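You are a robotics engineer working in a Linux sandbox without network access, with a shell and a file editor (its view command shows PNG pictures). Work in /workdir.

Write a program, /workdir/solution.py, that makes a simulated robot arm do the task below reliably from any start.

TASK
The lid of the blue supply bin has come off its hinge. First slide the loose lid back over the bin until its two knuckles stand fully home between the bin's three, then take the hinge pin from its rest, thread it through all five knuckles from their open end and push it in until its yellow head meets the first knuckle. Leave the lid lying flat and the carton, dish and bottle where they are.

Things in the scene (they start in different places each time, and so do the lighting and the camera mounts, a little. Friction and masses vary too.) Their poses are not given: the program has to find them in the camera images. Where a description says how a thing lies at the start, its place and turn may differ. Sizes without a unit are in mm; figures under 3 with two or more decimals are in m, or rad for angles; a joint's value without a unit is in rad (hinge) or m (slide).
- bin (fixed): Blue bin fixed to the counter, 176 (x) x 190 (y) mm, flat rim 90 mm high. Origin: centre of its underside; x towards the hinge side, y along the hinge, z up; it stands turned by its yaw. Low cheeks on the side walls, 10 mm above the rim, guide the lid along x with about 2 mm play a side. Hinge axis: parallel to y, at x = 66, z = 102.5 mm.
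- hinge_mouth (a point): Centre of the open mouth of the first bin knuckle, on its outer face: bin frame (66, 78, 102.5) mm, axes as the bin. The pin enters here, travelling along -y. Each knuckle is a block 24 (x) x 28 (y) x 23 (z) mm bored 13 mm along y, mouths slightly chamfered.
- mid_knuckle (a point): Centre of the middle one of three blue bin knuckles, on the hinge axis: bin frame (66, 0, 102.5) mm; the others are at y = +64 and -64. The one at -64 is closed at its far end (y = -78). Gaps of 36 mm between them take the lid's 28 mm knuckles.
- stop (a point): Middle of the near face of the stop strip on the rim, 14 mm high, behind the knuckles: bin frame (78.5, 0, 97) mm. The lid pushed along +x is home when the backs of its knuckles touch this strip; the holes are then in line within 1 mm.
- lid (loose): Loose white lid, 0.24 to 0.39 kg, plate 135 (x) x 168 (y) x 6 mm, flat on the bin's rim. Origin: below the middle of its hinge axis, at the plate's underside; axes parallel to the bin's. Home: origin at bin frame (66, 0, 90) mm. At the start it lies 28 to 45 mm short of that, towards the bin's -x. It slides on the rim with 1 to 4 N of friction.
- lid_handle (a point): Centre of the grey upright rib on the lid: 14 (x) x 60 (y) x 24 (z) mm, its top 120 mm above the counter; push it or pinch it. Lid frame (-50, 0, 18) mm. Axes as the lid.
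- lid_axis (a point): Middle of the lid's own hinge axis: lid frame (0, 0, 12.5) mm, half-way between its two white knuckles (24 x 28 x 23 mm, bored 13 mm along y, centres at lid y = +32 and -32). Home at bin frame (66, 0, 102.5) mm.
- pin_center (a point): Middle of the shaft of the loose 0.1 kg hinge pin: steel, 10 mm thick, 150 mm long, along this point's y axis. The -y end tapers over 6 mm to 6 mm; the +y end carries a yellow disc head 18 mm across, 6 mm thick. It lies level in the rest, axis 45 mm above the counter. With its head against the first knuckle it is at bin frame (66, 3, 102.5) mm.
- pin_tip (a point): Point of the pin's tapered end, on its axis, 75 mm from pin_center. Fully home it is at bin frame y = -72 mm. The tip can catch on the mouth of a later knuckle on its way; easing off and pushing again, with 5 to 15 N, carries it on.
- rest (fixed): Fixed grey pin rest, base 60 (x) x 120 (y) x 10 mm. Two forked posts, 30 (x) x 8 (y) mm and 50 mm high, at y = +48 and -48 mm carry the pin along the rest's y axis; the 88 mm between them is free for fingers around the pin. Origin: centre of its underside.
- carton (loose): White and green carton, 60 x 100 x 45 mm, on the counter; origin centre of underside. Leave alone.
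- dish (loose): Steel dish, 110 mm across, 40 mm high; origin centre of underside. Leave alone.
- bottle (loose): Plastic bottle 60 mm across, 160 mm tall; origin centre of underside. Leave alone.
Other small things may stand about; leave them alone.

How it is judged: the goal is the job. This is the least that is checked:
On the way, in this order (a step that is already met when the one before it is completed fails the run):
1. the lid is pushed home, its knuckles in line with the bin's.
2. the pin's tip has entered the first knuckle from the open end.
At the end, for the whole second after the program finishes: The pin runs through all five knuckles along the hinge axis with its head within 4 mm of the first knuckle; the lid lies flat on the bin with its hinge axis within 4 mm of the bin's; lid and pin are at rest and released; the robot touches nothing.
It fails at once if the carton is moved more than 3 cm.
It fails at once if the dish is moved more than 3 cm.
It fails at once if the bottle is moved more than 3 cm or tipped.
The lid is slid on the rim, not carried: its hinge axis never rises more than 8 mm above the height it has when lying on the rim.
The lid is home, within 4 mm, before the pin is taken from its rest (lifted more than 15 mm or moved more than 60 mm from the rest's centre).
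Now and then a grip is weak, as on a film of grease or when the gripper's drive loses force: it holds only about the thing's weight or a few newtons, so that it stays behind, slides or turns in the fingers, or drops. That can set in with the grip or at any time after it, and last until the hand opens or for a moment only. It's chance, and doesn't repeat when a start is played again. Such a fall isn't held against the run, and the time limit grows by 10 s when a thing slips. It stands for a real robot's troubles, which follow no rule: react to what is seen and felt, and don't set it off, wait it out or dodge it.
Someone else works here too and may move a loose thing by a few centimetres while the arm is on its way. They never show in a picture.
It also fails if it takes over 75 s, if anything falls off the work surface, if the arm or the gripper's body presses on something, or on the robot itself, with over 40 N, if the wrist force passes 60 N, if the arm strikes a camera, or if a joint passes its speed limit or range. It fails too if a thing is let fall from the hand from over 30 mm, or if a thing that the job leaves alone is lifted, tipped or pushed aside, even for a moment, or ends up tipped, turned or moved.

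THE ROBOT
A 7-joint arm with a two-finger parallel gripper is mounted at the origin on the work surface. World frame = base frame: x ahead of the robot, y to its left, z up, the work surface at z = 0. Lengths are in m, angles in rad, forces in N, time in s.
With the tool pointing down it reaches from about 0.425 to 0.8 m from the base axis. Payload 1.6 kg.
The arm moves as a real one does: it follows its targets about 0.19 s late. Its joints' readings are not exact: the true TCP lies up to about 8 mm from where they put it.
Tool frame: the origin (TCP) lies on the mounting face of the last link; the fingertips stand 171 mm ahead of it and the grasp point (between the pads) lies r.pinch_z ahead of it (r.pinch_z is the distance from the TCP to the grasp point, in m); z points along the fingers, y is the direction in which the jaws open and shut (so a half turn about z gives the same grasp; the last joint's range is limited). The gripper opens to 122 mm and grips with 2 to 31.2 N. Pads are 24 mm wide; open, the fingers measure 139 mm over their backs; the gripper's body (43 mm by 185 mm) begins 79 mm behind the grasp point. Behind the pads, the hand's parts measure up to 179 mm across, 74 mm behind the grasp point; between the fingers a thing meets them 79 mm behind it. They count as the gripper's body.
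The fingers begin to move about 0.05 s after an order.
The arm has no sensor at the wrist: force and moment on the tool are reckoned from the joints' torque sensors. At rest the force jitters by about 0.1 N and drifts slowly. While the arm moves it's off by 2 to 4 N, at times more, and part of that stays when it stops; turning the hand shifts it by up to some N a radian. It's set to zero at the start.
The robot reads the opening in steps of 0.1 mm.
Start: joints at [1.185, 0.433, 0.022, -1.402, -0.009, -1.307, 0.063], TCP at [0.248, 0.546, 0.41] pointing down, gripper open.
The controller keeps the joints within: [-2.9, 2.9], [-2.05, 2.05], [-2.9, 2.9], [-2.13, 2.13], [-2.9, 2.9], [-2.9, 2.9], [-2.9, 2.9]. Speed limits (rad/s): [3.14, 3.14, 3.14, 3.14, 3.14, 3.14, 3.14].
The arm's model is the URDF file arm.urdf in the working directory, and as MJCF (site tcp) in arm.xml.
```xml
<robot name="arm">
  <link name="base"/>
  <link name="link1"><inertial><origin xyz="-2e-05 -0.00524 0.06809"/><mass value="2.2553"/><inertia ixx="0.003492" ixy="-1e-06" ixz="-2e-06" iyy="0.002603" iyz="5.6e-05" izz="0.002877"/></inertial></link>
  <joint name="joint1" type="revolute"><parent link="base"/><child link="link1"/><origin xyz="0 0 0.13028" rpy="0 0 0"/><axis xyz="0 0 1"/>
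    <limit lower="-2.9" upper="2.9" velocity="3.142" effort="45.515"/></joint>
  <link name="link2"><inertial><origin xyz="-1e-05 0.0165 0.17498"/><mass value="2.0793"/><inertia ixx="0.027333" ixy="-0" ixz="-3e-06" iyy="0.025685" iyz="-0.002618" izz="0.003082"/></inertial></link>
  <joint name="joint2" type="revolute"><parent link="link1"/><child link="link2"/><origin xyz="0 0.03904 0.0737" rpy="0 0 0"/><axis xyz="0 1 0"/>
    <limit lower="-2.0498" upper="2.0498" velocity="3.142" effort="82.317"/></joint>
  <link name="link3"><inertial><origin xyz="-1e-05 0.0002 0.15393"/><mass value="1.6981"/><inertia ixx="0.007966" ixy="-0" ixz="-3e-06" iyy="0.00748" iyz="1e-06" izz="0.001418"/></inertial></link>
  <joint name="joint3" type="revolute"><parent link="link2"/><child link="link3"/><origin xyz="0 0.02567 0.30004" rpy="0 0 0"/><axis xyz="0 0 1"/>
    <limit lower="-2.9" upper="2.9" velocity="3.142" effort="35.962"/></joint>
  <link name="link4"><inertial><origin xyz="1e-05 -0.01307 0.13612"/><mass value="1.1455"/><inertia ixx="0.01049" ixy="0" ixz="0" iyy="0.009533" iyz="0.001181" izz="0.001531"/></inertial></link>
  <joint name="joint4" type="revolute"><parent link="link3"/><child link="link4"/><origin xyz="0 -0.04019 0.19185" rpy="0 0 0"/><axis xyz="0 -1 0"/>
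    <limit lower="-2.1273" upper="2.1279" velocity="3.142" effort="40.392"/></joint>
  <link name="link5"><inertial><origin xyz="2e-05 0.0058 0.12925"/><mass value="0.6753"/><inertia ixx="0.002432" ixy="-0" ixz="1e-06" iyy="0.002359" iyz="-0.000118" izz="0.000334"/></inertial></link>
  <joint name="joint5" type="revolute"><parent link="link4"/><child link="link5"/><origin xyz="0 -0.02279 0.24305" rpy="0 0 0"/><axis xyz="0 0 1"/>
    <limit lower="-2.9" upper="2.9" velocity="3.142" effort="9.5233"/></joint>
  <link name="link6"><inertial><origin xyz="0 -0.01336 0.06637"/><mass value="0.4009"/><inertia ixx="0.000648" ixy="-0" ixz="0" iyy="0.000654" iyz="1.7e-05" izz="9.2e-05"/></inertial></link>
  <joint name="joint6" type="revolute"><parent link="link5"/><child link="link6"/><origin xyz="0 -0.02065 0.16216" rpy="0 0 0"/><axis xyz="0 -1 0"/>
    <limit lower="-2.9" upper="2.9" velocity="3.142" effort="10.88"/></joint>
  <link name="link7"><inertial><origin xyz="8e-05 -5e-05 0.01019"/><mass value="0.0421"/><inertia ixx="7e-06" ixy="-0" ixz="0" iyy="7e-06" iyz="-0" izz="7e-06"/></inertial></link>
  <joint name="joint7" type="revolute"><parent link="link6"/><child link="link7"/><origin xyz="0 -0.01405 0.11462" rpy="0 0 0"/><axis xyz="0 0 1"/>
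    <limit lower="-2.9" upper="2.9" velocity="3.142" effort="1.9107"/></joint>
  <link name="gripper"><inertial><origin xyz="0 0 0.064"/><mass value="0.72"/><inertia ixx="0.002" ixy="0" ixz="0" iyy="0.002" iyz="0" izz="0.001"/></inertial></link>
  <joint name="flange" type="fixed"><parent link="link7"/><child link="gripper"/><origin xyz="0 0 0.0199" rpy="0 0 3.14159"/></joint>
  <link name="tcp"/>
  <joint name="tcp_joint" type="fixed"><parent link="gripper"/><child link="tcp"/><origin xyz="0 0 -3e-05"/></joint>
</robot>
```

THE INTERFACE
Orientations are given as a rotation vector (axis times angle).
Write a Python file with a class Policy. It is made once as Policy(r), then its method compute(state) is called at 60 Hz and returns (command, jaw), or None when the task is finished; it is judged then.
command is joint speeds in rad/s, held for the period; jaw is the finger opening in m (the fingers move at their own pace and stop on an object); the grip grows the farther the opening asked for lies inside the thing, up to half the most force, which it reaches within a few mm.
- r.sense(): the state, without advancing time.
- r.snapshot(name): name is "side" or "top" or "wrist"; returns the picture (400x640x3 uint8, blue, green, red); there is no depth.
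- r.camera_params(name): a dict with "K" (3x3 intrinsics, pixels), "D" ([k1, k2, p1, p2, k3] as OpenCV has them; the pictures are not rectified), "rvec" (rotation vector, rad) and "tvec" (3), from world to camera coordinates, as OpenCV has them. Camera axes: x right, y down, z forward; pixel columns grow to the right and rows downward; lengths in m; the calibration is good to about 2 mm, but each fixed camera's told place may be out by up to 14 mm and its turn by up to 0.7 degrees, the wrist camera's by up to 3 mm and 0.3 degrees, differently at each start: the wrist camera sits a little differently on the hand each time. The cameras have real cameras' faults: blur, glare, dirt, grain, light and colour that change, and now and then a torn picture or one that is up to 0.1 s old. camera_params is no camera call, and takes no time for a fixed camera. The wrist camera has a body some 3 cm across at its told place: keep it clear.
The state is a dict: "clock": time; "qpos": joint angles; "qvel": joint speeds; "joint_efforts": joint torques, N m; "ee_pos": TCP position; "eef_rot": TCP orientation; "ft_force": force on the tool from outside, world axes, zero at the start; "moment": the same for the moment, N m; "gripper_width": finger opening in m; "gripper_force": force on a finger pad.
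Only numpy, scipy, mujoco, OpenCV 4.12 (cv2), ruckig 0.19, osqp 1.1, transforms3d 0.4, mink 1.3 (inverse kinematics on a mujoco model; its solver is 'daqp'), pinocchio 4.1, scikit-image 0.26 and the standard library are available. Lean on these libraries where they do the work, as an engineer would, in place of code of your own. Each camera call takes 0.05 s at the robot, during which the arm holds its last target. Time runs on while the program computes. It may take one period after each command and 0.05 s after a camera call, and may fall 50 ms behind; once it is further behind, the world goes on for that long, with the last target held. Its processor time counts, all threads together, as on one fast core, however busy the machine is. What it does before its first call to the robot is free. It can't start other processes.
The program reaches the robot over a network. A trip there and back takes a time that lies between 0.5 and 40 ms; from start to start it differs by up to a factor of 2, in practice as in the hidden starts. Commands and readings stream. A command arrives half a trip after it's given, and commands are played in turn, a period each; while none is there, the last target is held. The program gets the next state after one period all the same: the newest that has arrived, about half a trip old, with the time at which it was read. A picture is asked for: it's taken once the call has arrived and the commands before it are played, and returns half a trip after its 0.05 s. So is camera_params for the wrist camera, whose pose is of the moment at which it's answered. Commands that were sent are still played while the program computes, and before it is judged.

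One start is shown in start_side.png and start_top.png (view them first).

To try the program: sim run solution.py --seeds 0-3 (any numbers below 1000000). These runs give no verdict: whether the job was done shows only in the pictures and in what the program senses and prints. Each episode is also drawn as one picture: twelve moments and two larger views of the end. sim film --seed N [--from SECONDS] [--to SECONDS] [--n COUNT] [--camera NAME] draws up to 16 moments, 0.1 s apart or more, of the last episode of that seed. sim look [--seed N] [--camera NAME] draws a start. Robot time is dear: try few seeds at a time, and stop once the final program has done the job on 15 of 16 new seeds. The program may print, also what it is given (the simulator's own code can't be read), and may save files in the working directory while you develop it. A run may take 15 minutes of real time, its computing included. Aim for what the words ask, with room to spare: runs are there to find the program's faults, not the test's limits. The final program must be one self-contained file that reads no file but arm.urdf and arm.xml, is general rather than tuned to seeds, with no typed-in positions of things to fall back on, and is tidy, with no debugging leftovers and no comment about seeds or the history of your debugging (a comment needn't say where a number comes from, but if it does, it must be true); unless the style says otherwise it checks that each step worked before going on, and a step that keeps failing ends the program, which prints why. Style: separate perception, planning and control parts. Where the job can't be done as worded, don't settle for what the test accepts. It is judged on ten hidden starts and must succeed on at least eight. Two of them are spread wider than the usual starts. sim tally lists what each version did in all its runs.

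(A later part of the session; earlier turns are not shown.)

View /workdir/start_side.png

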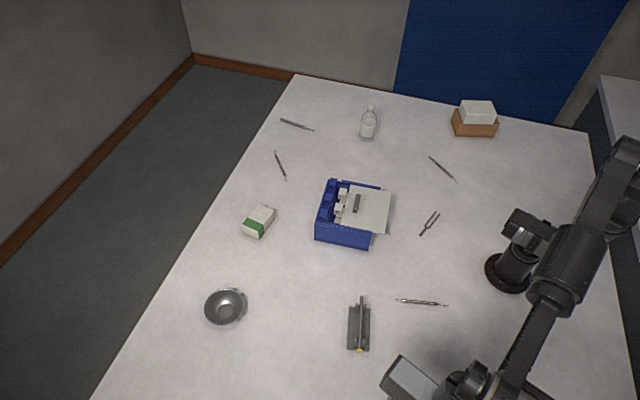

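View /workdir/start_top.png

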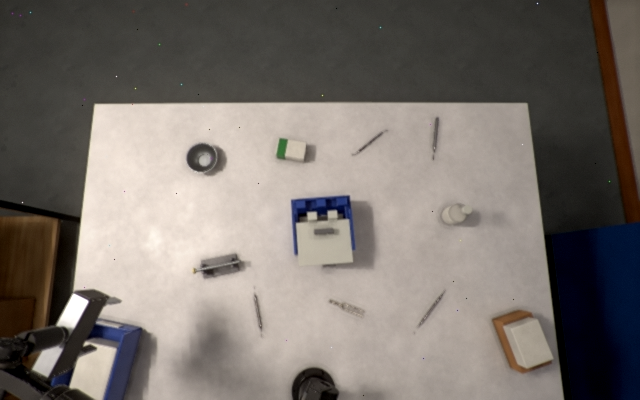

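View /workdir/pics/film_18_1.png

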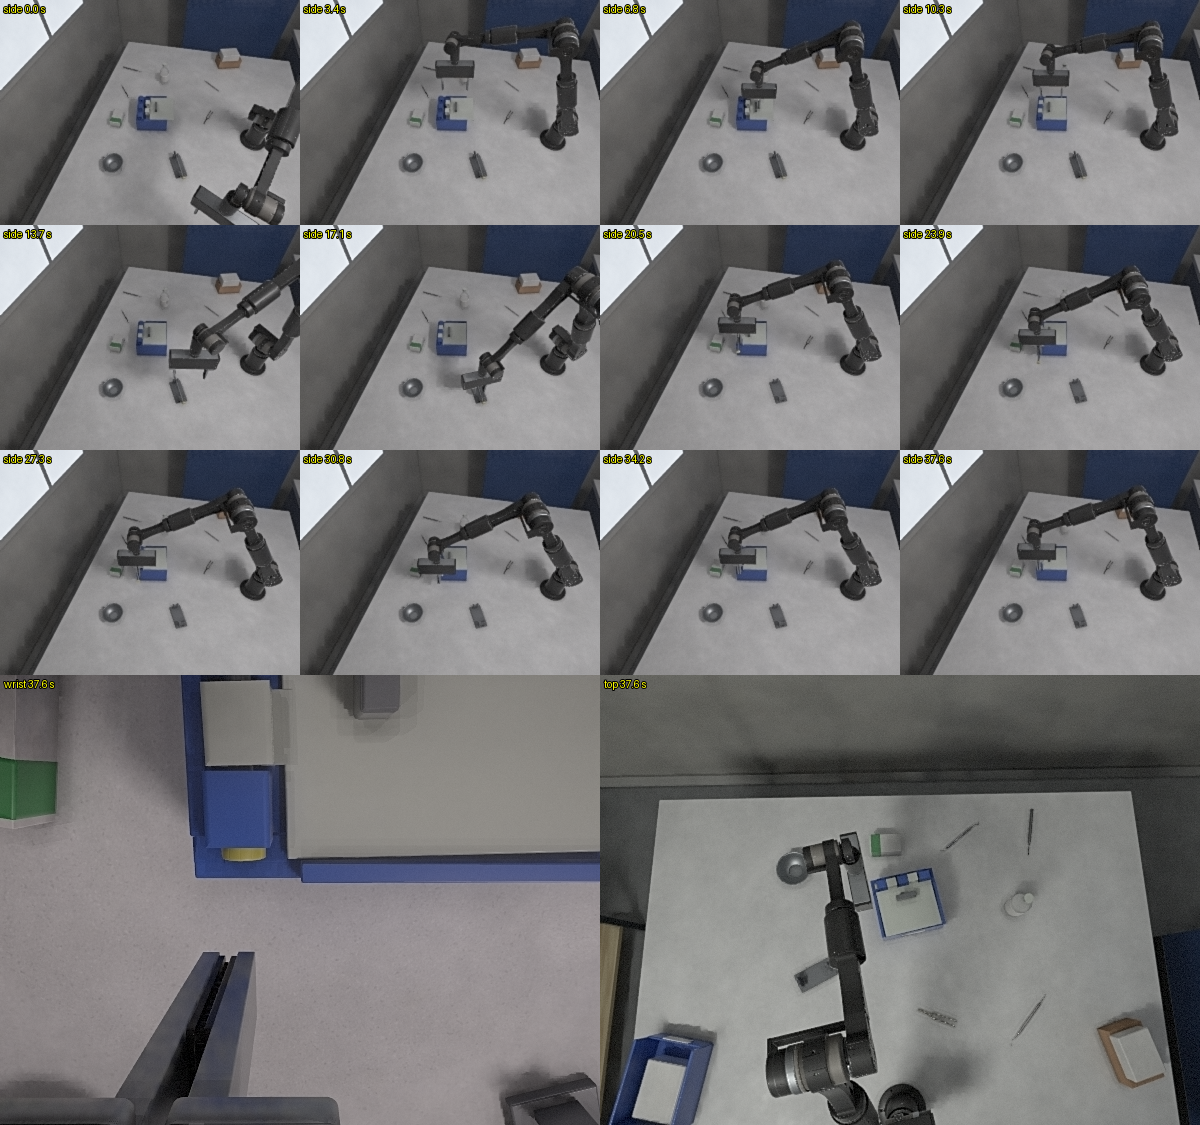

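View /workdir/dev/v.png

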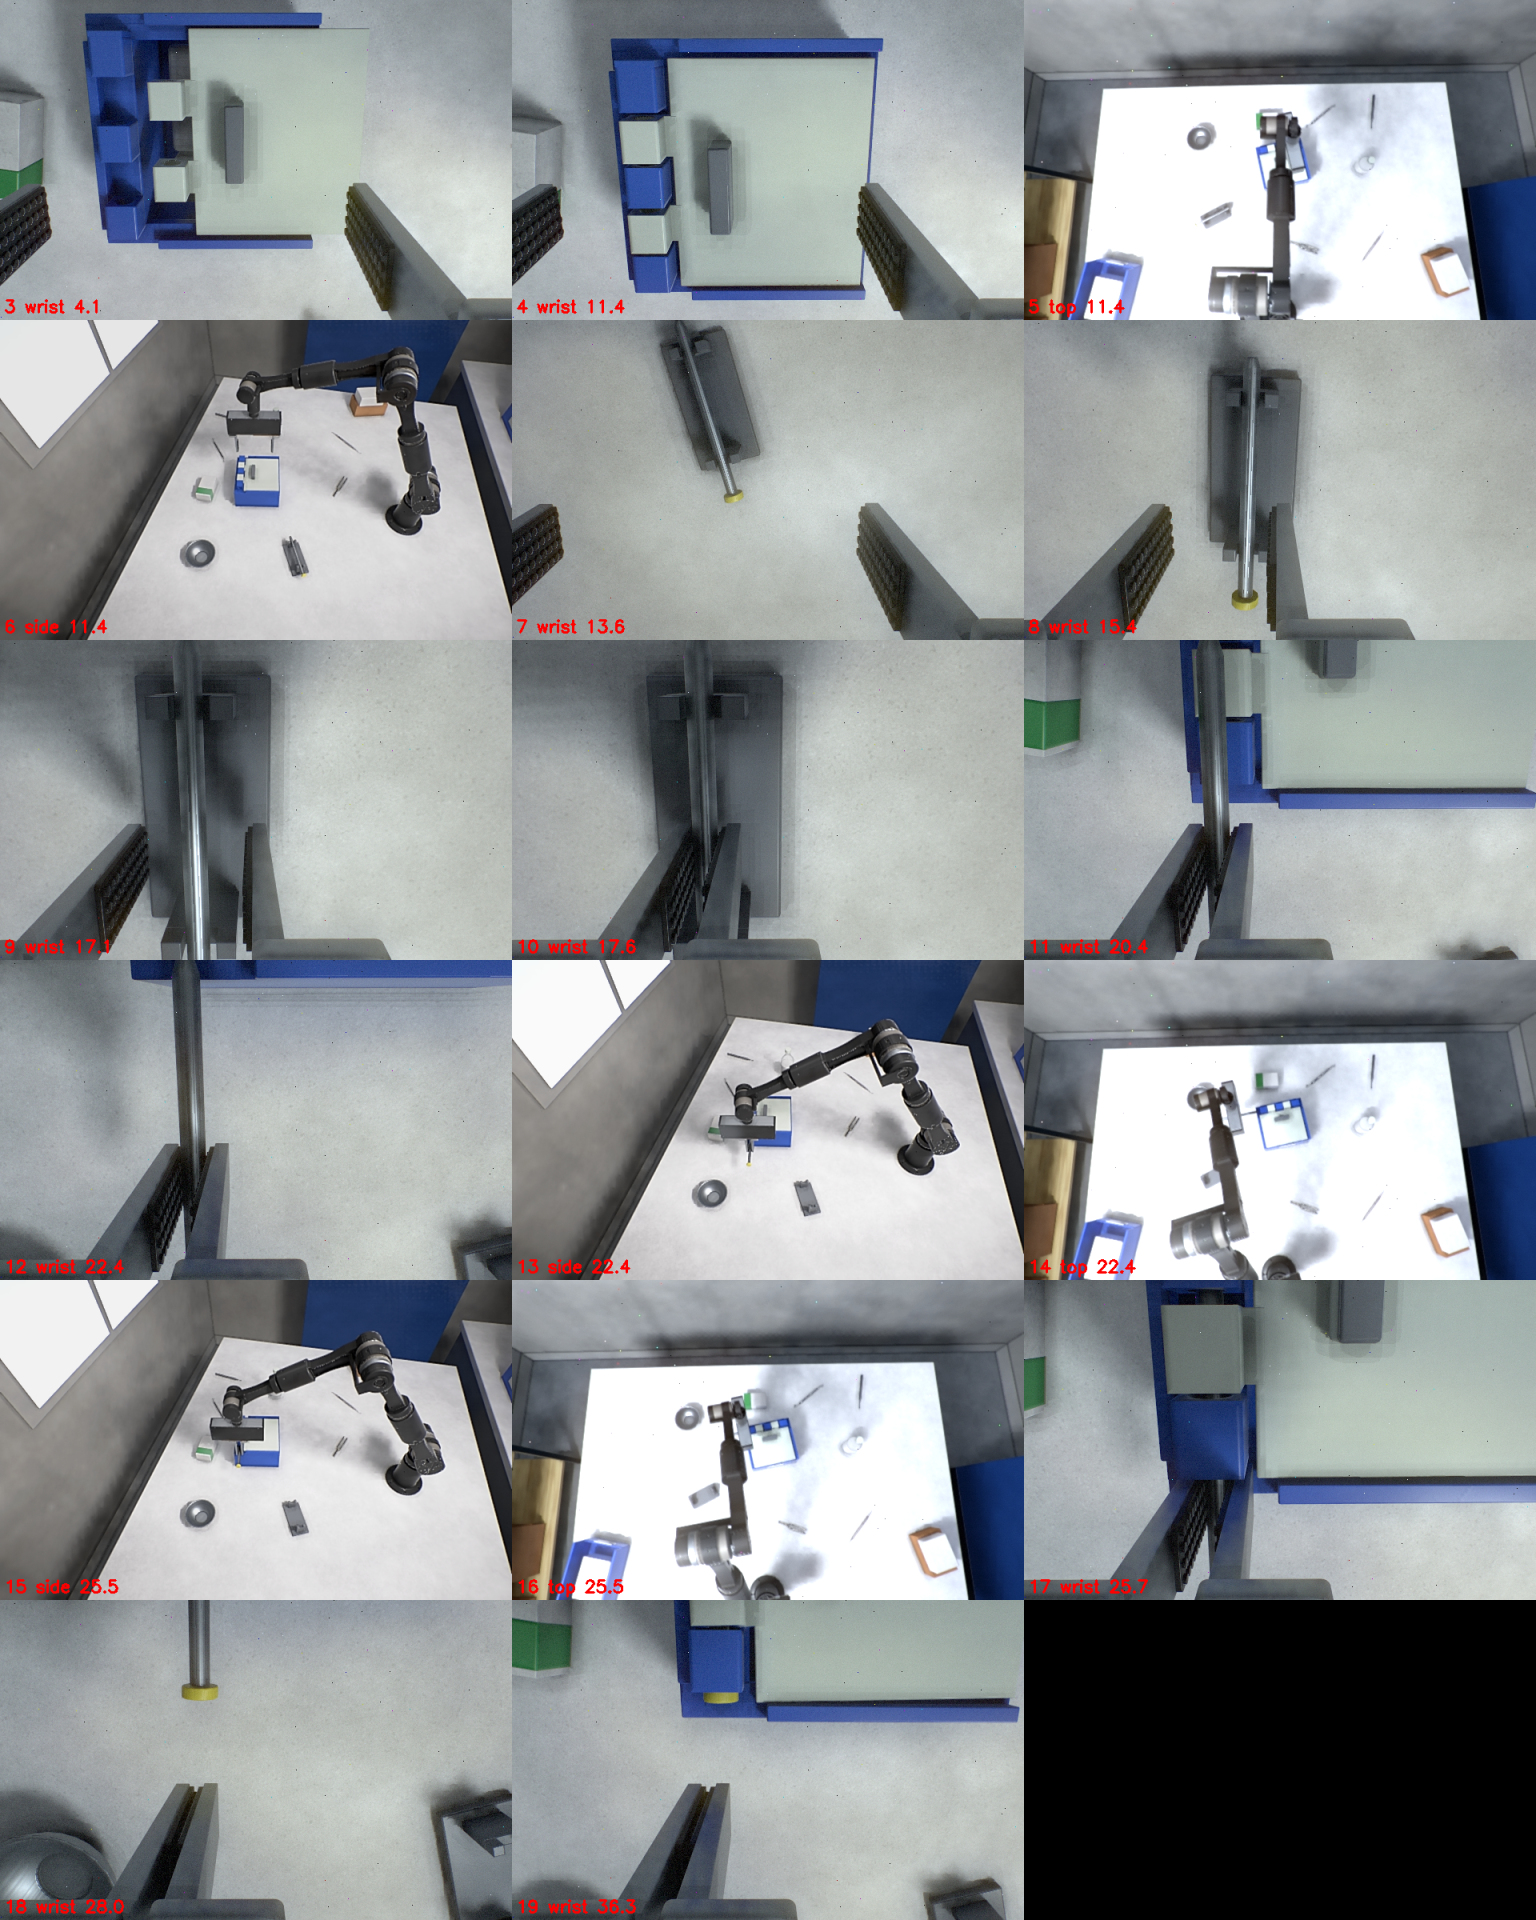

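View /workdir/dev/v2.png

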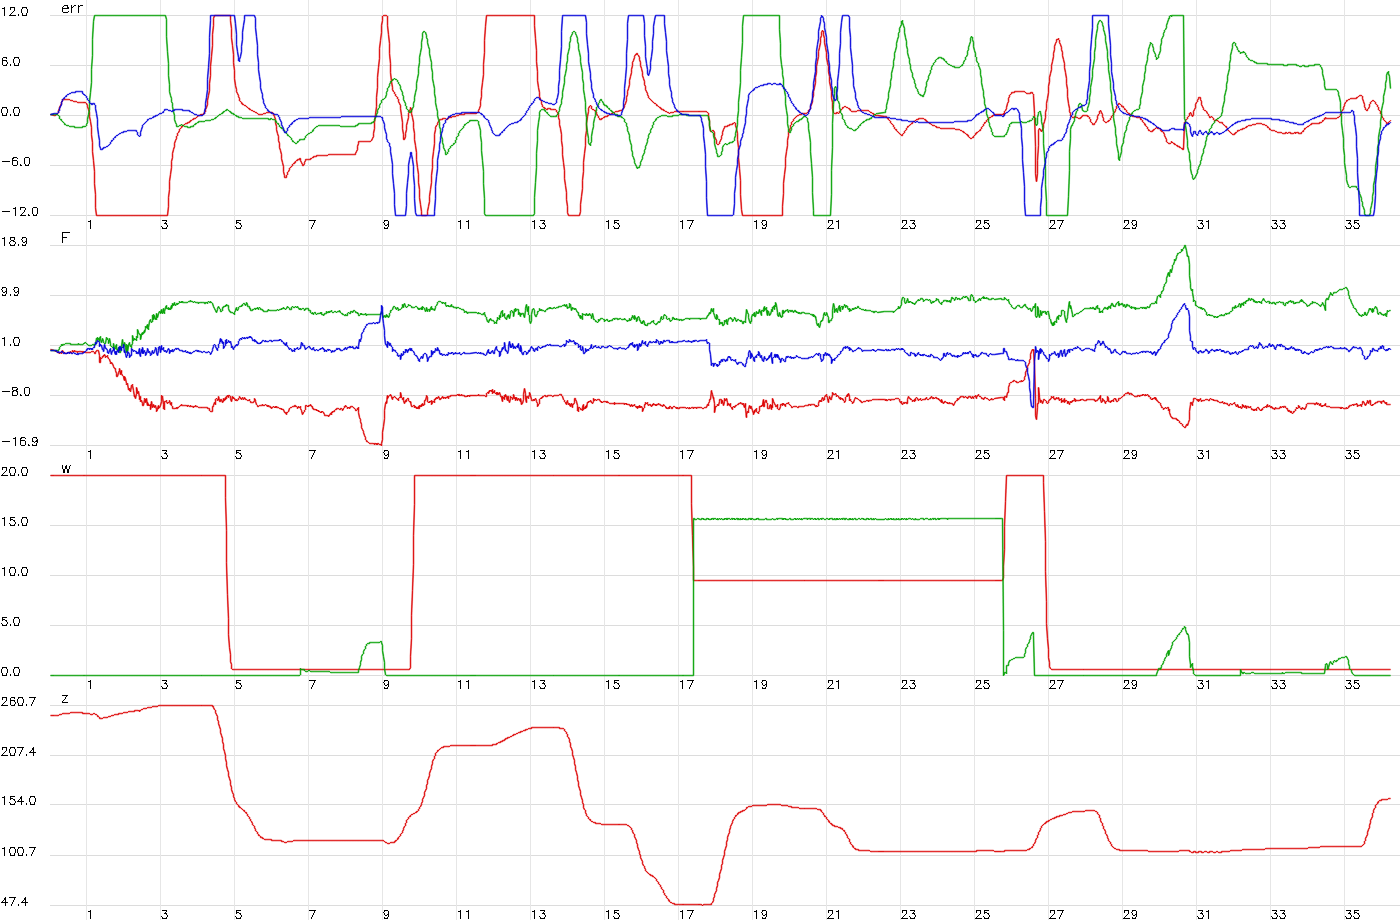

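```bash
cd /workdir; python3 - <<'E'
s=open('dev/a_head.py').read()
s=s.replace("RIB_BACK_X = -57 * MM","RIB = box((-57, -43), (-30, 30), (6, 30))")
s=s.replace('''class StepFailed(Exception):
    """A step could not be completed."""
''','''class StepFailed(Exception):
    """A step keeps failing: the program ends."""


class Setback(Exception):
    """An attempt went wrong in a way that a fresh attempt can mend."""
''')
open('dev/a_head.py','w').write(s)

s=open('dev/b_view.py').read()
s=s.replace('''    @cached_property
    def yellow(self):''','''    @cached_property
    def blue_mask(self):
        blue, grey = (cv2.GaussianBlur(channel, (0, 0), 0.8) for channel in (self.blue, self.grey))
        return (blue > 0.25 * (grey + 15)).astype(np.uint8)

    @cached_property
    def yellow(self):''')
s=s.replace('''at which most samples lie on edges."""''','''at which most samples lie on edges, and how many do."""''').replace("return x + offsets[np.argmax(score)]","return x + offsets[np.argmax(score)], score.max()")
open('dev/b_view.py','w').write(s)

s=open('dev/c_per.py').read()
s=s.replace("x = scan(groups, np.zeros(6)","x, _ = scan(groups, np.zeros(6)")
s=s.replace('''    ratio = cv2.GaussianBlur(view.blue, (0, 0), 0.8) / (cv2.GaussianBlur(view.grey, (0, 0), 0.8) + 15)
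    mask = (ratio > 0.25).astype(np.uint8)
''','''    mask = view.blue_mask
''')
def cut(s,a,b,new):
    i=s.index(a); j=s.index(b,i) if b else len(s); return s[:i]+new+s[j:]
s=cut(s,'def bin_edges','def yellow_spots','''def fit_bin(view, guess, sigma, reach):
    """Pose of the bin from its blue outline, sought within reach pixels, and the share of it matched."""
    def pose(x):
        return guess @ frame(*x)
    points, tangents = sample_lines(box_lines(BIN_BOXES), 6 * MM)
    clear_of_lid = (points[:, 0] > -86 * MM) | (np.abs(points[:, 1]) > 88 * MM)
    x = np.zeros(6)
    for reaches in np.geomspace(reach, 3, 6).round().astype(int).reshape(3, 2):
        place = outline(view, pose, x, BIN_BOXES, points[clear_of_lid], tangents[clear_of_lid])
        x, (support,) = refine([Edges(view, view.blue, 1, place, view.hand_mask)], x, sigma, reaches, np.zeros(6))
    return pose(x), support


def fit_lid(view, bin_pose):
    """The lid's (x, y, yaw) from its home on the bin, and the share of its edges matched."""
    def pose(x):
        return bin_pose @ frame(*(LID_HOME + [x[0], x[1], 0]), x[2])
    points, tangents = sample_lines(box_lines(LID_BOXES), 4 * MM)
    on_top = (points[:, 2] > 23.9 * MM) | ((points[:, 2] > 5.9 * MM) & (points[:, 0] < -15 * MM))
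    keep = on_top & (points[:, 0] > -50 * MM)
    rib = sample_lines(box_lines([RIB]), 4 * MM)

    def edges(x):
        white = outline(view, pose, x, LID_BOXES, points[keep], tangents[keep])
        return [Edges(view, view.red, 1, white, view.hand_mask, 3),
                Edges(view, view.grey, -1, outline(view, pose, x, [RIB], *rib), view.hand_mask, 3, 2.0)]
    grid = np.arange(-7, 7.1, 0.5) * MM, np.arange(-3, 3.1, 0.5) * MM, np.arange(-3, 4) * 0.01
    starts = np.outer(np.arange(-2, -90, -14) * MM, [1, 0, 0])
    x, _ = max((scan(edges(start), start, *grid) for start in starts), key=lambda fit: fit[1])
    x, support = refine(edges(x), x, [0.01, 0.004, 0.03], [3, 2])
    return x, np.mean(support)


def gaps_show_blue(view, bin_pose):
    """Whether a fixed camera sees the bin's blue where the lid's knuckles should stand."""
    probes = np.array(list(itertools.product((60, 66, 72), (-38, -32, -26, 26, 32, 38), (114,)))) * MM
    return view.lookup(view.blue_mask, view.project(bin_pose(probes))).mean() > 0.6


''')
s=cut(s,'def spot_heads','def ring','''def triangulate(views, pixels):
    """The point seen at a pixel in each of two views, and by how much the two rays miss each other."""
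    origins = [view.camera.pos for view in views]
    rays = [view.rays(pixel)[0] for view, pixel in zip(views, pixels)]
    ranges = np.linalg.lstsq(np.c_[rays[0], -rays[1]], origins[1] - origins[0], rcond=None)[0]
    a, b = (origin + ray * distance for origin, ray, distance in zip(origins, rays, ranges))
    return (a + b) / 2, np.linalg.norm(a - b)


def spot_heads(top, side):
    """Likely places of the pin's head, best first. From the top it is tiny, so that view counts less."""
    from_top, from_side = yellow_spots(top), yellow_spots(side)
    found = [(score / 2, top.at_height(pixel, REST_Z)[0]) for score, pixel in from_top]
    found += [(score, side.at_height(pixel, REST_Z)[0]) for score, pixel in from_side]
    for (top_score, top_pixel), (side_score, side_pixel) in itertools.product(from_top, from_side):
        place, miss = triangulate((top, side), (top_pixel, side_pixel))
        if miss < 0.04 and -0.05 < place[2] < 0.16:
            found.append((top_score / 2 + side_score, place))
    places = []
    for _, place in sorted(found, key=lambda item: -item[0]):
        if all(np.linalg.norm(place[:2] - other[:2]) > 0.08 for other in places):
            places.append(place)
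    return places


''')
s=s.replace('''def yellow_spots(view, heights):
    """(score, pixel) of the yellow blobs that could be the pin's head between two heights, best first."""''','''def yellow_spots(view):
    """(score, pixel) of the yellow blobs that could be the pin's head within the arm's reach, best first."""''').replace("for z in heights)","for z in (0, 0.12))")
s=s.replace("0.2 < np.hypot(*low[:2]) < 0.95 and low[0] > 0","0.25 < np.hypot(*low[:2]) < 0.9 and low[0] > 0")
s=s.replace("def pin_solids(margin=0.0)","def pin_solids()").replace("radius + margin","radius")
s=cut(s,'def shaft_direction',None,'''def shaft_direction(views, head, yaws, pitches):
    """The (yaw, pitch) of the line from the head along which both sides of a shaft show best."""
    options = np.array(list(itertools.product(yaws, pitches)))
    yaw, pitch = options.T
    stations = np.arange(12, 145, 4) * MM
    axes = np.repeat(np.c_[np.cos(yaw) * np.cos(pitch), np.sin(yaw) * np.cos(pitch), np.sin(pitch)], len(stations), 0)
    centres = head + axes * np.tile(stations, len(options))[:, None]
    score = 1.0
    for view in views:
        smooth = cv2.GaussianBlur(view.grey, (0, 0), 1.2) / view.noise
        slopes = cv2.merge([cv2.Sobel(smooth, -1, *order, scale=1 / 8) for order in ((1, 0), (0, 1))])
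        across = unit(np.cross(axes, centres - view.camera.pos))
        for sign in (-1, 1):
            uv, normal = left_normals(view, centres + sign * PIN_RADIUS * across, axes)
            slope = cv2.remap(slopes, uv.reshape(len(options), -1, 2).astype(np.float32), None, cv2.INTER_LINEAR)
            slope = slope.reshape(-1, 2)
            excess = np.abs(np.sum(slope * normal, 1)) - 2 * np.abs(np.sum(slope * normal[:, ::-1] * [1, -1], 1))
            trust = np.maximum(excess, 0) / (np.abs(excess) + 2) * ~view.lookup(view.hand_mask, uv)
            score = score * (trust.reshape(len(options), -1).mean(axis=1) + 0.02)
    return options[np.argmax(score)]


def pin_at(x):
    """Pin frame from the (x, y, z, yaw, pitch) of its head's centre."""
    return frame(*x) @ frame(*-HEAD_CENTRE)


def sight_pin(view):
    """Rough pose of the pin from one picture, its height judged by the size of its head; None if not seen."""
    for _, pixel in yellow_spots(view)[:2]:
        x = np.r_[view.at_height(pixel, REST_Z)[0], 0, 0]
        for _ in range(2):
            x[3:] = shaft_direction([view], x[:3], np.radians(np.arange(0, 360, 0.5)), [0])
            x, (support,) = refine([head_edges(view, pin_at, x)], x, [0.05, 0.05, 0.05, 1e-3, 1e-3], [5, 3])
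        if support > 0.5:
            x[:3] = view.at_height(view.project(x[:3]), np.clip(x[2], HEAD_RADIUS, 0.12))[0]
            return pin_at(x)
    return None


def fit_pin(views, rough):
    """Pose of the pin from two pictures taken side by side, or None if they don't agree on one."""
    spots = [yellow_spots(view) for view in views]
    if not all(spots):
        return None
    head, miss = triangulate(views, [some[0][1] for some in spots])
    if miss > 4 * MM:
        return None
    x = np.r_[head, rough.yaw, 0]
    x, _ = refine([head_edges(view, pin_at, x) for view in views], x, [0.01, 0.01, 0.01, 1e-3, 1e-3], [5, 3])
    x[3:] = shaft_direction(views, x[:3], rough.yaw + np.arange(-0.2, 0.2, 0.007), np.arange(-0.6, 0.6, 0.03))
    heads = [head_edges(view, pin_at, x) for view in views]
    shafts = [side for view in views for side in shaft_edges(view, pin_at, HEAD_X + 8 * MM)]
    x, _ = refine(heads + shafts, x, [0.01, 0.01, 0.01, 0.05, 0.1], [3, 2, 2])
    x, support = refine(heads + shafts + [tip_edges(views[0], pin_at)], x, [0.01, 0.01, 0.01, 0.05, 0.1], [4, 2])
    return pin_at(x) if np.mean(support[:2]) > 0.5 and np.mean(support[2:6]) > 0.45 else None


def fit_held_pin(view, hand, expected):
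    """Pose, in the hand's frame, of the pin between the pads, and the share of its edges matched.

    The pads leave it free only to slide and to turn in their own plane.
    """
    def pose(x):
        return hand @ frame(x[0], x[3], x[1], x[4], x[2])
    groups = shaft_edges(view, pose, PAD_HALF_WIDTH + 4 * MM - expected.pos[0])
    prior = np.array([expected.pos[0], expected.pos[2], expected.pitch, 0, 0])
    grid = [0], np.arange(-10, 10.1) * MM, np.arange(-0.105, 0.11, 0.015), [0], [0]
    fits = [scan(groups, prior + [0, 0, turn, 0, 0], *grid) for turn in np.arange(-4, 5) * 0.2]
    x, _ = max(fits, key=lambda fit: fit[1] * (1 - 0.3 * abs(fit[0][2] - prior[2])))
    x, support = refine(groups, x, [MM, 0.02, 0.2, 0.3 * MM, 0.003], [3, 2, 2], prior=x * [1, 1, 1, 0, 0])
    return hand.inverse() @ pose(x), np.mean(support)


def heads_by_hinge(view, bin_pose, height):
    """Offsets from the mouth of the yellow spots that lie in front of it, taken to be at a height above it."""
    plane = bin_pose(MOUTH)[2] + height
    offsets = [bin_pose.inverse()(view.at_height(pixel, plane)[0]) - MOUTH for _, pixel in yellow_spots(view)]
    return [offset for offset in offsets if abs(offset[0]) < 0.025 and -0.01 < offset[1] < 0.25]


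def fit_head_on_hinge(view, bin_pose):
    """Offset from the mouth of the head of a pin that sticks in the hinge, or None if there is none."""
    def pose(x):
        return bin_pose @ frame(*(MOUTH + x), -np.pi / 2) @ frame(-HEAD_X, 0, 0)
    for offset in heads_by_hinge(view, bin_pose, -BORE_PLAY):
        x = offset - [0, HEAD_THICKNESS / 2, 0]
        for reaches in ([6, 4], [3, 2]):
            x, (support,) = refine([head_edges(view, pose, x)], x, [0.01, 0.01, 0.01], reaches)
        if support > 0.35 and x[1] < 0.14 and x[2] > -0.035:
            return x
    return None


''')
open('dev/c_per.py','w').write(s)
s=open('dev/a_head.py').read()
s=s.replace('''self.rot[0, 0])
''','''self.rot[0, 0])

    @property
    def pitch(self):
        return np.arcsin(self.rot[2, 0])
''')
open('dev/a_head.py','w').write(s)

s=open('dev/d_ctl.py').read()
s=cut(s,'ALONG_HINGE =','# -------------','''ALONG_HINGE = -np.pi / 2
TRAVEL_Z = 0.15


def pose_of(hand):
    """The hand pose of a hand frame, its yaw taken in the turn that the last joint can reach."""
    bearing = np.arctan2(hand.pos[1], hand.pos[0])
    return np.array([*hand.pos, bearing + wrap(hand.yaw - bearing), hand.pitch])


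def over_bin(bin_pose, x, y, z):
    """Hand at a place in the bin's frame, turned as it is for threading."""
    return pose_of(bin_pose @ frame(x, y, z, ALONG_HINGE))


def shifted(pose, forward=0.0, left=0.0, up=0.0):
    """A hand pose moved along the level axes of its own heading."""
    return np.array([*frame(*pose[:4])([forward, left, up]), *pose[3:]])


def at_least(pose, z):
    return shifted(pose, up=max(z - pose[2], 0))


def behind_rib(bin_pose, lid, clearance, tip_drop):
    """Shut fingers a clearance behind the middle of the lid's rib, their tips 7 mm above the plate."""
    x = LID_HOME[0] + lid[0] + RIB[:, 0].min() - FINGER_THICKNESS - clearance
    return over_bin(bin_pose, x, lid[1], RIM_Z + 13 * MM + tip_drop)


def grasps(pin, bin_pose, tip_drop):
    """Hand poses that grip the pin and keep the hand's body off the bin, nearest its centre of mass first."""
    body = np.array(list(itertools.product((-22, 22), np.linspace(-93, 93, 15), (74,)))) * MM
    floor = bin_pose.pos[2] + tip_drop + MM
    pitch = 0.0 if abs(pin.pitch) < 0.05 else pin.pitch
    poses = []
    for station in np.array([0, -15, 12, -30]) * MM:
        pose = at_least(pose_of(frame(*pin([station, 0, 0]) + MM * UP, pin.yaw, pitch)), floor)
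        local = bin_pose.inverse()(frame(*pose)(body))
        if not np.all([np.abs(local[:, 0]) < 0.092, np.abs(local[:, 1]) < 0.099, local[:, 2] < 0.117], axis=0).any():
            poses.append(pose)
    return poses


def threading(bin_pose, held, depth, aim=(0.0, 0.0)):
    """Hand pose that puts the held pin on the hinge axis with its tip at a depth past the mouth."""
    pin = bin_pose @ frame(*(MOUTH + [aim[0], TIP_X - depth, aim[1]]), ALONG_HINGE)
    return pose_of(pin @ held.inverse())


def threading_depth(held):
    """How deep the tip can go before the fingers near the knuckle and the lid's corner."""
    return TIP_X + held.pos[0] - PAD_HALF_WIDTH - 6 * MM - abs(held.pitch) * 40 * MM


def seating_path(bin_pose, head, tip_drop):
    """Poses of the shut fingers that push the head home, from just behind it to a little past home.

    A pin that sticks far out hangs down in the bore's play, and wedges if the fingers keep its head
    low as it levels out. So they rise early, and pass over the rim with their tips clear of it.
    """
    def behind_head(x, gap, height):
        return over_bin(bin_pose, *(MOUTH + [x, gap + HEAD_THICKNESS + PAD_HALF_WIDTH, height + tip_drop]))
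    gap = max(head[1], 0)
    low = min(head[2], -5 * MM) - 4 * MM if gap > 0.04 else -6 * MM
    return [behind_head(head[0], gap + 8 * MM, low), behind_head(0, 0.7 * gap, -4 * MM),
            behind_head(0, -6 * MM, -3 * MM)]


''')
s=s.replace('''    def move(self, target, speed=0.4, max_force=None, abort=None):
        """Move in a straight line. True if it arrives, false if resisted by max_force or aborted."""''','''    def move(self, target, speed=0.4, max_force=None, abort=None):
        """Move in a straight line. True if it arrives, false if resisted by max_force or aborted."""''')
s=s.replace("tare, direction = self.force, change[:3] / length","tare, direction = self.force, change[:3] / length")
s=s.replace("lag = 0.0 if max_force is None else 0.3","lag = 0.0 if max_force is None else 0.25")
s=s.replace('''    def command(self):''','''    @property
    def empty(self):
        return self.width < 6 * MM

    def command(self):''')
open('dev/d_ctl.py','w').write(s)
E
cat > dev/e_pol.py <<'E'
# ---------------------------------------------------------------------------------------- task

class Policy:
    def __init__(self, robot):
        self.robot = robot
        self.arm = Arm(robot)
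        self.cameras = {name: robot.camera_params(name) for name in ("top", "side", "wrist")}
        self.mount = self.arm.tool.inverse() @ camera_frame(self.cameras["wrist"])
        self.bin = None         # as the wrist camera places it, which is what the arm goes by
        self.bin_seen_by = {}   # as each fixed camera places it, with that camera's own error
        self.lid = None         # (x, y, yaw) from home
        self.pin = None         # where it last lay
        self.held = None        # the pin in the hand's frame
        self.steps = self.run()

    def compute(self, state):
        self.arm.update(state)
        return next(self.steps, None)

    def say(self, text):
        print(f"{self.arm.state['clock']:5.1f} s  {text}")

    def picture(self, name):
        image, params = self.robot.snapshot(name), self.cameras[name]
        if name != "wrist":
            return View(image, params, camera_frame(params))
        self.arm.update(self.robot.sense())
        return View(image, params, self.arm.tool @ self.mount, self.arm.tool, self.arm.width)

    def run(self):
        try:
            yield from self.survey()
            for _ in range(5):
                try:
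                    yield from self.close_lid()
                    yield from self.pick_pin()
                    gap = yield from self.thread_pin()
                    yield from self.seat_pin(gap)
                    self.say("done: the lid is home and the pin is seated")
                    return
                except Setback as setback:
                    self.say(f"trying again: {setback}")
                    yield from self.rise(TRAVEL_Z + 0.03)
            raise StepFailed("too many attempts went wrong")
        except StepFailed as failure:
            self.say(f"giving up: {failure}")
            yield from self.rise(TRAVEL_Z)
            yield from self.arm.settle()

    def rise(self, z):
        yield from self.arm.move(at_least(self.arm.pose, z))

    def survey(self):
        """Calibrate the wrist camera on the fingers, then find the bin and the lid."""
        arm = self.arm
        for _ in range(3):
            fixed = {name: self.picture(name) for name in ("top", "side")}
            fingers = [self.picture("wrist")]
            yield from arm.set_jaw(0.03)
            fingers.append(self.picture("wrist"))
            correction, support = calibrate_mount(fingers)
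            self.bin = spot_bin(fixed["top"]) or spot_bin(fixed["side"])
            arm.jaw = JAW_OPEN
            if self.bin and support > 0.6:
                break
            yield from arm.set_jaw(JAW_OPEN)
        else:
            raise StepFailed("the fingers can't be made out" if self.bin else "the bin is not to be seen")
        self.mount = self.mount @ correction
        yield from self.inspect_bin(height=0.26, reach=60)
        for name, view in fixed.items():
            pose, support = fit_bin(view, self.bin, [0.03, 0.03, 0.001, 0.015, 0.002, 0.002], 14)
            if support > 0.5:
                self.bin_seen_by[name] = pose

    def inspect_bin(self, height=0.215, reach=10):
        """Measure the bin and the lid from above."""
        self.arm.jaw = JAW_OPEN
        for _ in range(4):
            yield from self.arm.move(over_bin(self.bin, 0.005, -0.028, height))
            yield from self.arm.trim()
            view = self.picture("wrist")
            pose, support = fit_bin(view, self.bin, [0.03, 0.03, 0.01, 0.1, 0.005, 0.005], reach)
            if support > 0.75:
                self.bin = pose
                self.lid, support = fit_lid(view, pose)
                if support > 0.5:
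                    return
            elif support > 0.4:
                self.bin = pose
        raise StepFailed("the wrist camera can't make out the bin and its lid")

    def lid_is_home(self):
        return abs(self.lid[0]) + 46 * MM * abs(self.lid[2]) < 2 * MM

    def close_lid(self):
        """Push the lid by its rib until it is seen to be home."""
        arm = self.arm
        if self.lid is None:
            yield from self.inspect_bin()
        for _ in range(4):
            if self.lid_is_home():
                return
            start = behind_rib(self.bin, self.lid, 12 * MM, arm.tip_drop)
            arm.jaw = 0.0
            yield from arm.move(shifted(start, up=0.026))
            yield from arm.settle()
            if (yield from arm.move(start, 0.05, max_force=7)):
                yield from arm.move(behind_rib(self.bin, (0, 0), -5 * MM, arm.tip_drop), 0.03, max_force=12)
                yield from arm.move(shifted(arm.pose, left=-15 * MM), 0.06)
            yield from self.rise(TRAVEL_Z)
            yield from self.inspect_bin()
            self.say(f"lid pushed: {-self.lid[0] / MM:.1f} mm from home")
        if not self.lid_is_home():
            raise StepFailed("the lid won't go home")

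    def find_pin(self):
        """Rough pose of the pin: spotted by the fixed cameras or sought where the hand is, seen from above."""
        arm = self.arm
        arm.jaw = JAW_OPEN
        here = arm.pose[:3]
        for _ in range(2):
            yield from arm.move(over_bin(self.bin, 0.005, -0.028, 0.215))
            yield from arm.settle()
            for head in spot_heads(self.picture("top"), self.picture("side"))[:2] + [here]:
                yield from arm.move(shifted(pose_of(frame(*head[:2], 0.25, self.bin.yaw + ALONG_HINGE)), 0.07))
                yield from arm.settle()
                pin = sight_pin(self.picture("wrist")) or sight_pin(self.picture("wrist"))
                if pin:
                    return pin
        raise StepFailed("the pin is not to be found")

    def measure_pin(self, rough):
        """Measure the pin from two places; the second is just above it, so a late change is noticed."""
        arm = self.arm
        for _ in range(3):
            above = pose_of(frame(*rough.pos, rough.yaw))
            arm.jaw = JAW_OPEN
            yield from arm.move(at_least(shifted(above, 0.015, -0.045, 0.1), TRAVEL_Z))
            yield from arm.settle()
            first = self.picture("wrist")
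            rough = sight_pin(first) or rough
            above = pose_of(frame(*rough.pos, rough.yaw))
            arm.jaw = 0.04
            yield from arm.move(shifted(above, -0.005, 0, 0.06))
            yield from arm.trim()
            second = self.picture("wrist")
            pin = fit_pin([first, second], rough)
            if pin:
                return pin
            rough = sight_pin(second) or rough
        raise Setback("the pin could not be measured")

    def pick_pin(self):
        """Grip the pin near its centre of mass and lift it."""
        arm = self.arm
        self.pin = yield from self.measure_pin((yield from self.find_pin()))
        if "top" in self.bin_seen_by and gaps_show_blue(self.picture("top"), self.bin_seen_by["top"]):
            self.lid = None
            raise Setback("the lid is no longer home")
        arm.jaw = 0.028
        for grasp in grasps(self.pin, self.bin, arm.tip_drop):
            yield from arm.move(shifted(grasp, up=0.025))
            if not (yield from arm.move(grasp, 0.04, max_force=7)):
                yield from arm.move(shifted(arm.pose, up=MM))
            yield from arm.settle()
            if arm.hand.inverse()(self.pin.pos)[2] > 3 * MM - arm.tip_drop:
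                break
            yield from arm.move(shifted(arm.pose, up=0.025))
        else:
            raise Setback("the fingers can't get at the pin")
        for _ in range(3):
            yield from arm.set_jaw(0.0)
            if arm.state["gripper_force"] > 10 and abs(arm.width - 2 * PIN_RADIUS) < 2 * MM:
                break
            yield from arm.set_jaw(0.02)
        else:
            raise Setback("the fingers get no firm hold of the pin")
        held = arm.hand.inverse() @ self.pin
        self.held = frame(held.pos[0], 0, held.pos[2], 0, held.pitch)
        self.say(f"pin gripped at {np.round(self.pin.pos, 3)}")
        yield from self.carry(at_least(shifted(arm.pose, up=0.03), TRAVEL_Z), 0.2)

    def carry(self, target, speed=0.3):
        """Move with the pin in the hand, watching for its loss."""
        arm = self.arm
        arrived = yield from arm.move(target, speed, max_force=12, abort=lambda: arm.empty)
        if arm.empty:
            raise Setback("the pin slipped out of the fingers")
        if not arrived:
            yield from self.put_back("the pin met something on the way")

    def put_back(self, reason):
        """Lay the pin down where it was picked up, to grip it afresh."""
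        arm = self.arm
        place = pose_of(self.pin @ self.held.inverse())
        place[4] = np.clip(place[4], -0.5, 0.5)
        yield from self.rise(TRAVEL_Z + 0.03)
        yield from arm.move(at_least(place, TRAVEL_Z + 0.03), 0.3, abort=lambda: arm.empty)
        yield from arm.settle()
        yield from arm.move(place, 0.06, max_force=8, abort=lambda: arm.empty)
        yield from arm.set_jaw(0.028)
        raise Setback(reason)

    def axial_slip(self):
        """How far the side camera sees the pin ahead of where it is thought to be in the hand; 0 if unsure."""
        if "side" not in self.bin_seen_by:
            return 0.0
        expected = self.bin.inverse()((self.arm.hand @ self.held)(HEAD_CENTRE)) - MOUTH
        for _ in range(3):
            for head in heads_by_hinge(self.picture("side"), self.bin_seen_by["side"], expected[2]):
                slip = expected[1] - head[1]
                return slip if abs(slip) > 6 * MM else 0.0
        return 0.0

    def check_grip(self):
        """Measure how the pin now sits in the fingers; put it back if it has moved too far to thread."""
        self.held = frame(self.axial_slip(), 0, 0) @ self.held
        for _ in range(3):
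            seen, support = fit_held_pin(self.picture("wrist"), self.arm.hand, self.held)
            if support > 0.6:
                break
        else:
            yield from self.put_back("the pin is not seen between the fingers as it should be")
        tips = [pin([TIP_X, 0, 0]) for pin in (seen, self.held)]
        if abs(tips[0][2] - tips[1][2]) > 2.5 * MM:
            self.say(f"the pin's tip has shifted {(tips[0][2] - tips[1][2]) / MM:.1f} mm in the hand")
            self.held = seen
        else:
            self.held = frame(*(tips[0] - tips[1]) * [0, 1, 0.5]) @ self.held
        x, _, z = self.held.pos
        if not (-18 * MM < x < 40 * MM and -11 * MM < z < 8 * MM and abs(self.held.pitch) < 0.25):
            yield from self.put_back("the pin has moved too far in the fingers")

    def thread_pin(self):
        """Feed the pin in as far as the fingers allow and let go. Gives the distance it has yet to go."""
        arm = self.arm
        standoff = -0.03
        yield from self.carry(at_least(threading(self.bin, self.held, standoff), TRAVEL_Z))
        for aim in np.array([(0, 0), (0, 3), (0, -3), (3, 0), (-3, 0)]) * MM:
            yield from self.carry(threading(self.bin, self.held, standoff, aim), 0.1)
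            yield from arm.settle()
            yield from self.check_grip()
            yield from self.carry(threading(self.bin, self.held, -8 * MM, aim), 0.1)
            yield from arm.trim()
            goal = threading(self.bin, self.held, threading_depth(self.held), aim)
            for _ in range(4):
                arrived = yield from arm.move(goal, 0.03, max_force=10, abort=lambda: arm.empty)
                depth = MOUTH[1] - self.bin.inverse()((arm.hand @ self.held)([TIP_X, 0, 0]))[1]
                if arrived or arm.empty or not 10 * MM < depth < 55 * MM:
                    break
                yield from arm.move(shifted(arm.pose, -4 * MM), 0.03)
                yield from arm.settle()
            yield from arm.settle()
            depth += 0.0 if arm.empty else self.axial_slip()
            self.say(f"pin fed in {depth / MM:.0f} mm")
            if depth > 35 * MM or arm.empty:
                yield from arm.set_jaw(14 * MM)
                yield from arm.move(shifted(arm.pose, -0.015, up=0.03), 0.1)
                return TIP_X - HEAD_X - depth
        yield from self.carry(threading(self.bin, self.held, standoff), 0.1)
        self.lid = None
        yield from self.put_back("the pin won't enter the knuckles")

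    def inspect_hinge(self, gap):
        """Look down on the pin's head, expected a gap short of home. Gives its offset and the picture."""
        self.arm.jaw = 0.0
        for expected in (gap, gap, gap + 0.05):
            yield from self.arm.move(over_bin(self.bin, MOUTH[0], MOUTH[1] + expected + 0.03, 0.19))
            yield from self.arm.settle()
            view = self.picture("wrist")
            head = fit_head_on_hinge(view, self.bin)
            if head is not None:
                return head, view
        raise Setback("the pin is not in the hinge")

    def seat_pin(self, gap):
        """Push on the head with shut fingers, easing off where the tip catches, until it is seen to be home."""
        arm = self.arm
        head, view = yield from self.inspect_hinge(gap)
        for _ in range(4):
            start, *path = seating_path(self.bin, head, arm.tip_drop)
            yield from arm.move(shifted(start, up=0.025))
            if (yield from arm.move(start, 0.06, max_force=8)):
                yield from self.push_along(path)
            gap = max(self.bin.inverse()(arm.hand.pos)[1] - MOUTH[1] - HEAD_THICKNESS - PAD_HALF_WIDTH, 0)
            yield from arm.move(shifted(arm.pose, -0.014), 0.08)
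            yield from self.rise(0.135)
            head, view = yield from self.inspect_hinge(gap)
            self.say(f"pin pushed: its head is {head[1] / MM:.1f} mm from the knuckle")
            if head[1] < 1.5 * MM:
                break
        else:
            raise StepFailed("the pin won't go fully home")
        self.lid, _ = fit_lid(view, self.bin)
        if abs(self.lid[0]) > 4 * MM:
            yield from self.inspect_bin()
            if abs(self.lid[0]) > 4 * MM:
                raise StepFailed("the pin is in, but it has missed the lid's knuckles")

    def push_along(self, path):
        """Push through the poses of a path that ends past home; ease off and push again at each catch."""
        arm = self.arm
        wiggles = iter(np.array([(0, 1), (1, 1), (-1, 1), (0, -1), (2, 0), (-2, 0), (0, 2)]) * MM)
        for target in path:
            while not (yield from arm.move(target, 0.03, max_force=12)):
                if np.linalg.norm(path[-1][:3] - arm.hand.pos) < 9 * MM:
                    return
                wiggle = next(wiggles, None)
                if wiggle is None:
                    return
                self.say("the pin has caught: easing off")
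                yield from arm.move(shifted(arm.pose, -5 * MM, *wiggle), 0.03)
                yield from arm.settle()
E
cat dev/a_head.py dev/b_view.py dev/c_per.py dev/d_ctl.py dev/e_pol.py > dev/S0.py
cat > dev/t2.py <<'E'
import sys,time; sys.path.insert(0,'dev')
import S0 as S; from S0 import *; from util import *
for seed in (0,1):
    V,L=load(S,seed); b=V[-1].bin; T=time.process_time
    for i in (3,4,11,len(V)-1): t=T(); l,q=fit_lid(V[i],b); print('lid',i,l*1e3,q,T()-t)
    for i in (7,8): t=T(); p=sight_pin(V[i]); print('sight',p.pos*1e3,p.yaw,T()-t)
    t=T(); p=fit_pin([V[7],V[8]],p); print('fit',p and (p.pos*1e3,p.yaw,p.pitch),T()-t)
    t=T(); h,q=fit_held_pin(V[12],V[12].hand,V[12].held); print('held',h.pos*1e3,h.pitch,q,T()-t)
    sb,q=fit_bin(V[6],b,[0.03, 0.03, 0.001, 0.015, 0.002, 0.002],14); tb,q2=fit_bin(V[1],b,[0.03, 0.03, 0.001, 0.015, 0.002, 0.002],14); print('fixed',(sb.pos-b.pos)*1e3,q,(tb.pos-b.pos)*1e3,q2,[gaps_show_blue(V[i],tb) for i in (1,5,14)])
    for i,j in((13,12),(15,17)):
        e=b.inverse()((V[j].hand@V[j].held)(HEAD_CENTRE))-MOUTH; print(e*1e3,np.array(heads_by_hinge(V[i],sb,e[2]))*1e3)
    for i in (-2,-1): print('head',fit_head_on_hinge(V[i],b)*1e3)
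E
python3 dev/t2.py
```

```text
lid 3 [-30.63   1.61   2.41] 0.8884169884169884 0.16370581800000017
lid 4 [ 0.83  0.41 -6.22] 0.8634068562317301 0.147768927
lid 11 [ 1.59  0.74 15.29] 0.7334096109839817 0.08038313100000005
lid 19 [-0.03  1.27 29.65] 0.42857142857142855 0.05648811399999998
sight [516.82 259.56  18.66] -1.9198624018363308 0.08105125000000002
sight [515.62 258.07  32.88] -1.9285877747247044 0.06294729200000004
fit None 0.28205910600000017
held [ 0.25  0.13 -1.22] -0.00869504882010976 1.0 0.07589010000000007
fixed [-8.43 17.99 -0.3 ] 0.9428571428571428 [8.07 6.46 0.13] 0.9006410256410257 [np.True_, np.False_, np.False_]
[ -0.1  162.98   0.04] [[ -0.4  162.28   1.02]]
[ 0.43 83.41 -0.32] [[-0.58 85.88  0.19]]
head [  3.39  83.79 -14.75]
head [ 0.62  0.52 -8.59]
lid 3 [-39.38   0.3   -0.12] 0.9452054794520548 0.09384165200000005
lid 4 [0.68 1.83 0.91] 0.875 0.0987050260000002
lid 11 [-1.8   1.56  7.14] 0.7327935222672065 0.0752167290000001
lid 19 [-1.13  0.81 19.96] 0.4318181818181818 0.05520109800000039
sight [387.48 274.56  21.59] -1.0908314756298934 0.07891264600000003
sight [384.55 271.52  36.05] -1.090832021299402 0.04967699699999972
fit None 0.23406477199999998
held [-0.22  0.11 -1.59] -0.0020826311520445004 1.0 0.07169781800000008
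fixed [-5.42  2.71 -0.14] 0.9103139013452914 [-12.06  23.13   0.07] 0.9701986754966887 [np.True_, np.False_, np.False_]
[ -0.09 163.2   -0.33] [[ -2.37 163.93  -0.27]]
[-0.09 84.48 -0.09] [[-1.74 87.5  -0.06]]
head [  3.43  83.84 -13.21]
head [ 0.34  0.34 -8.62]
```

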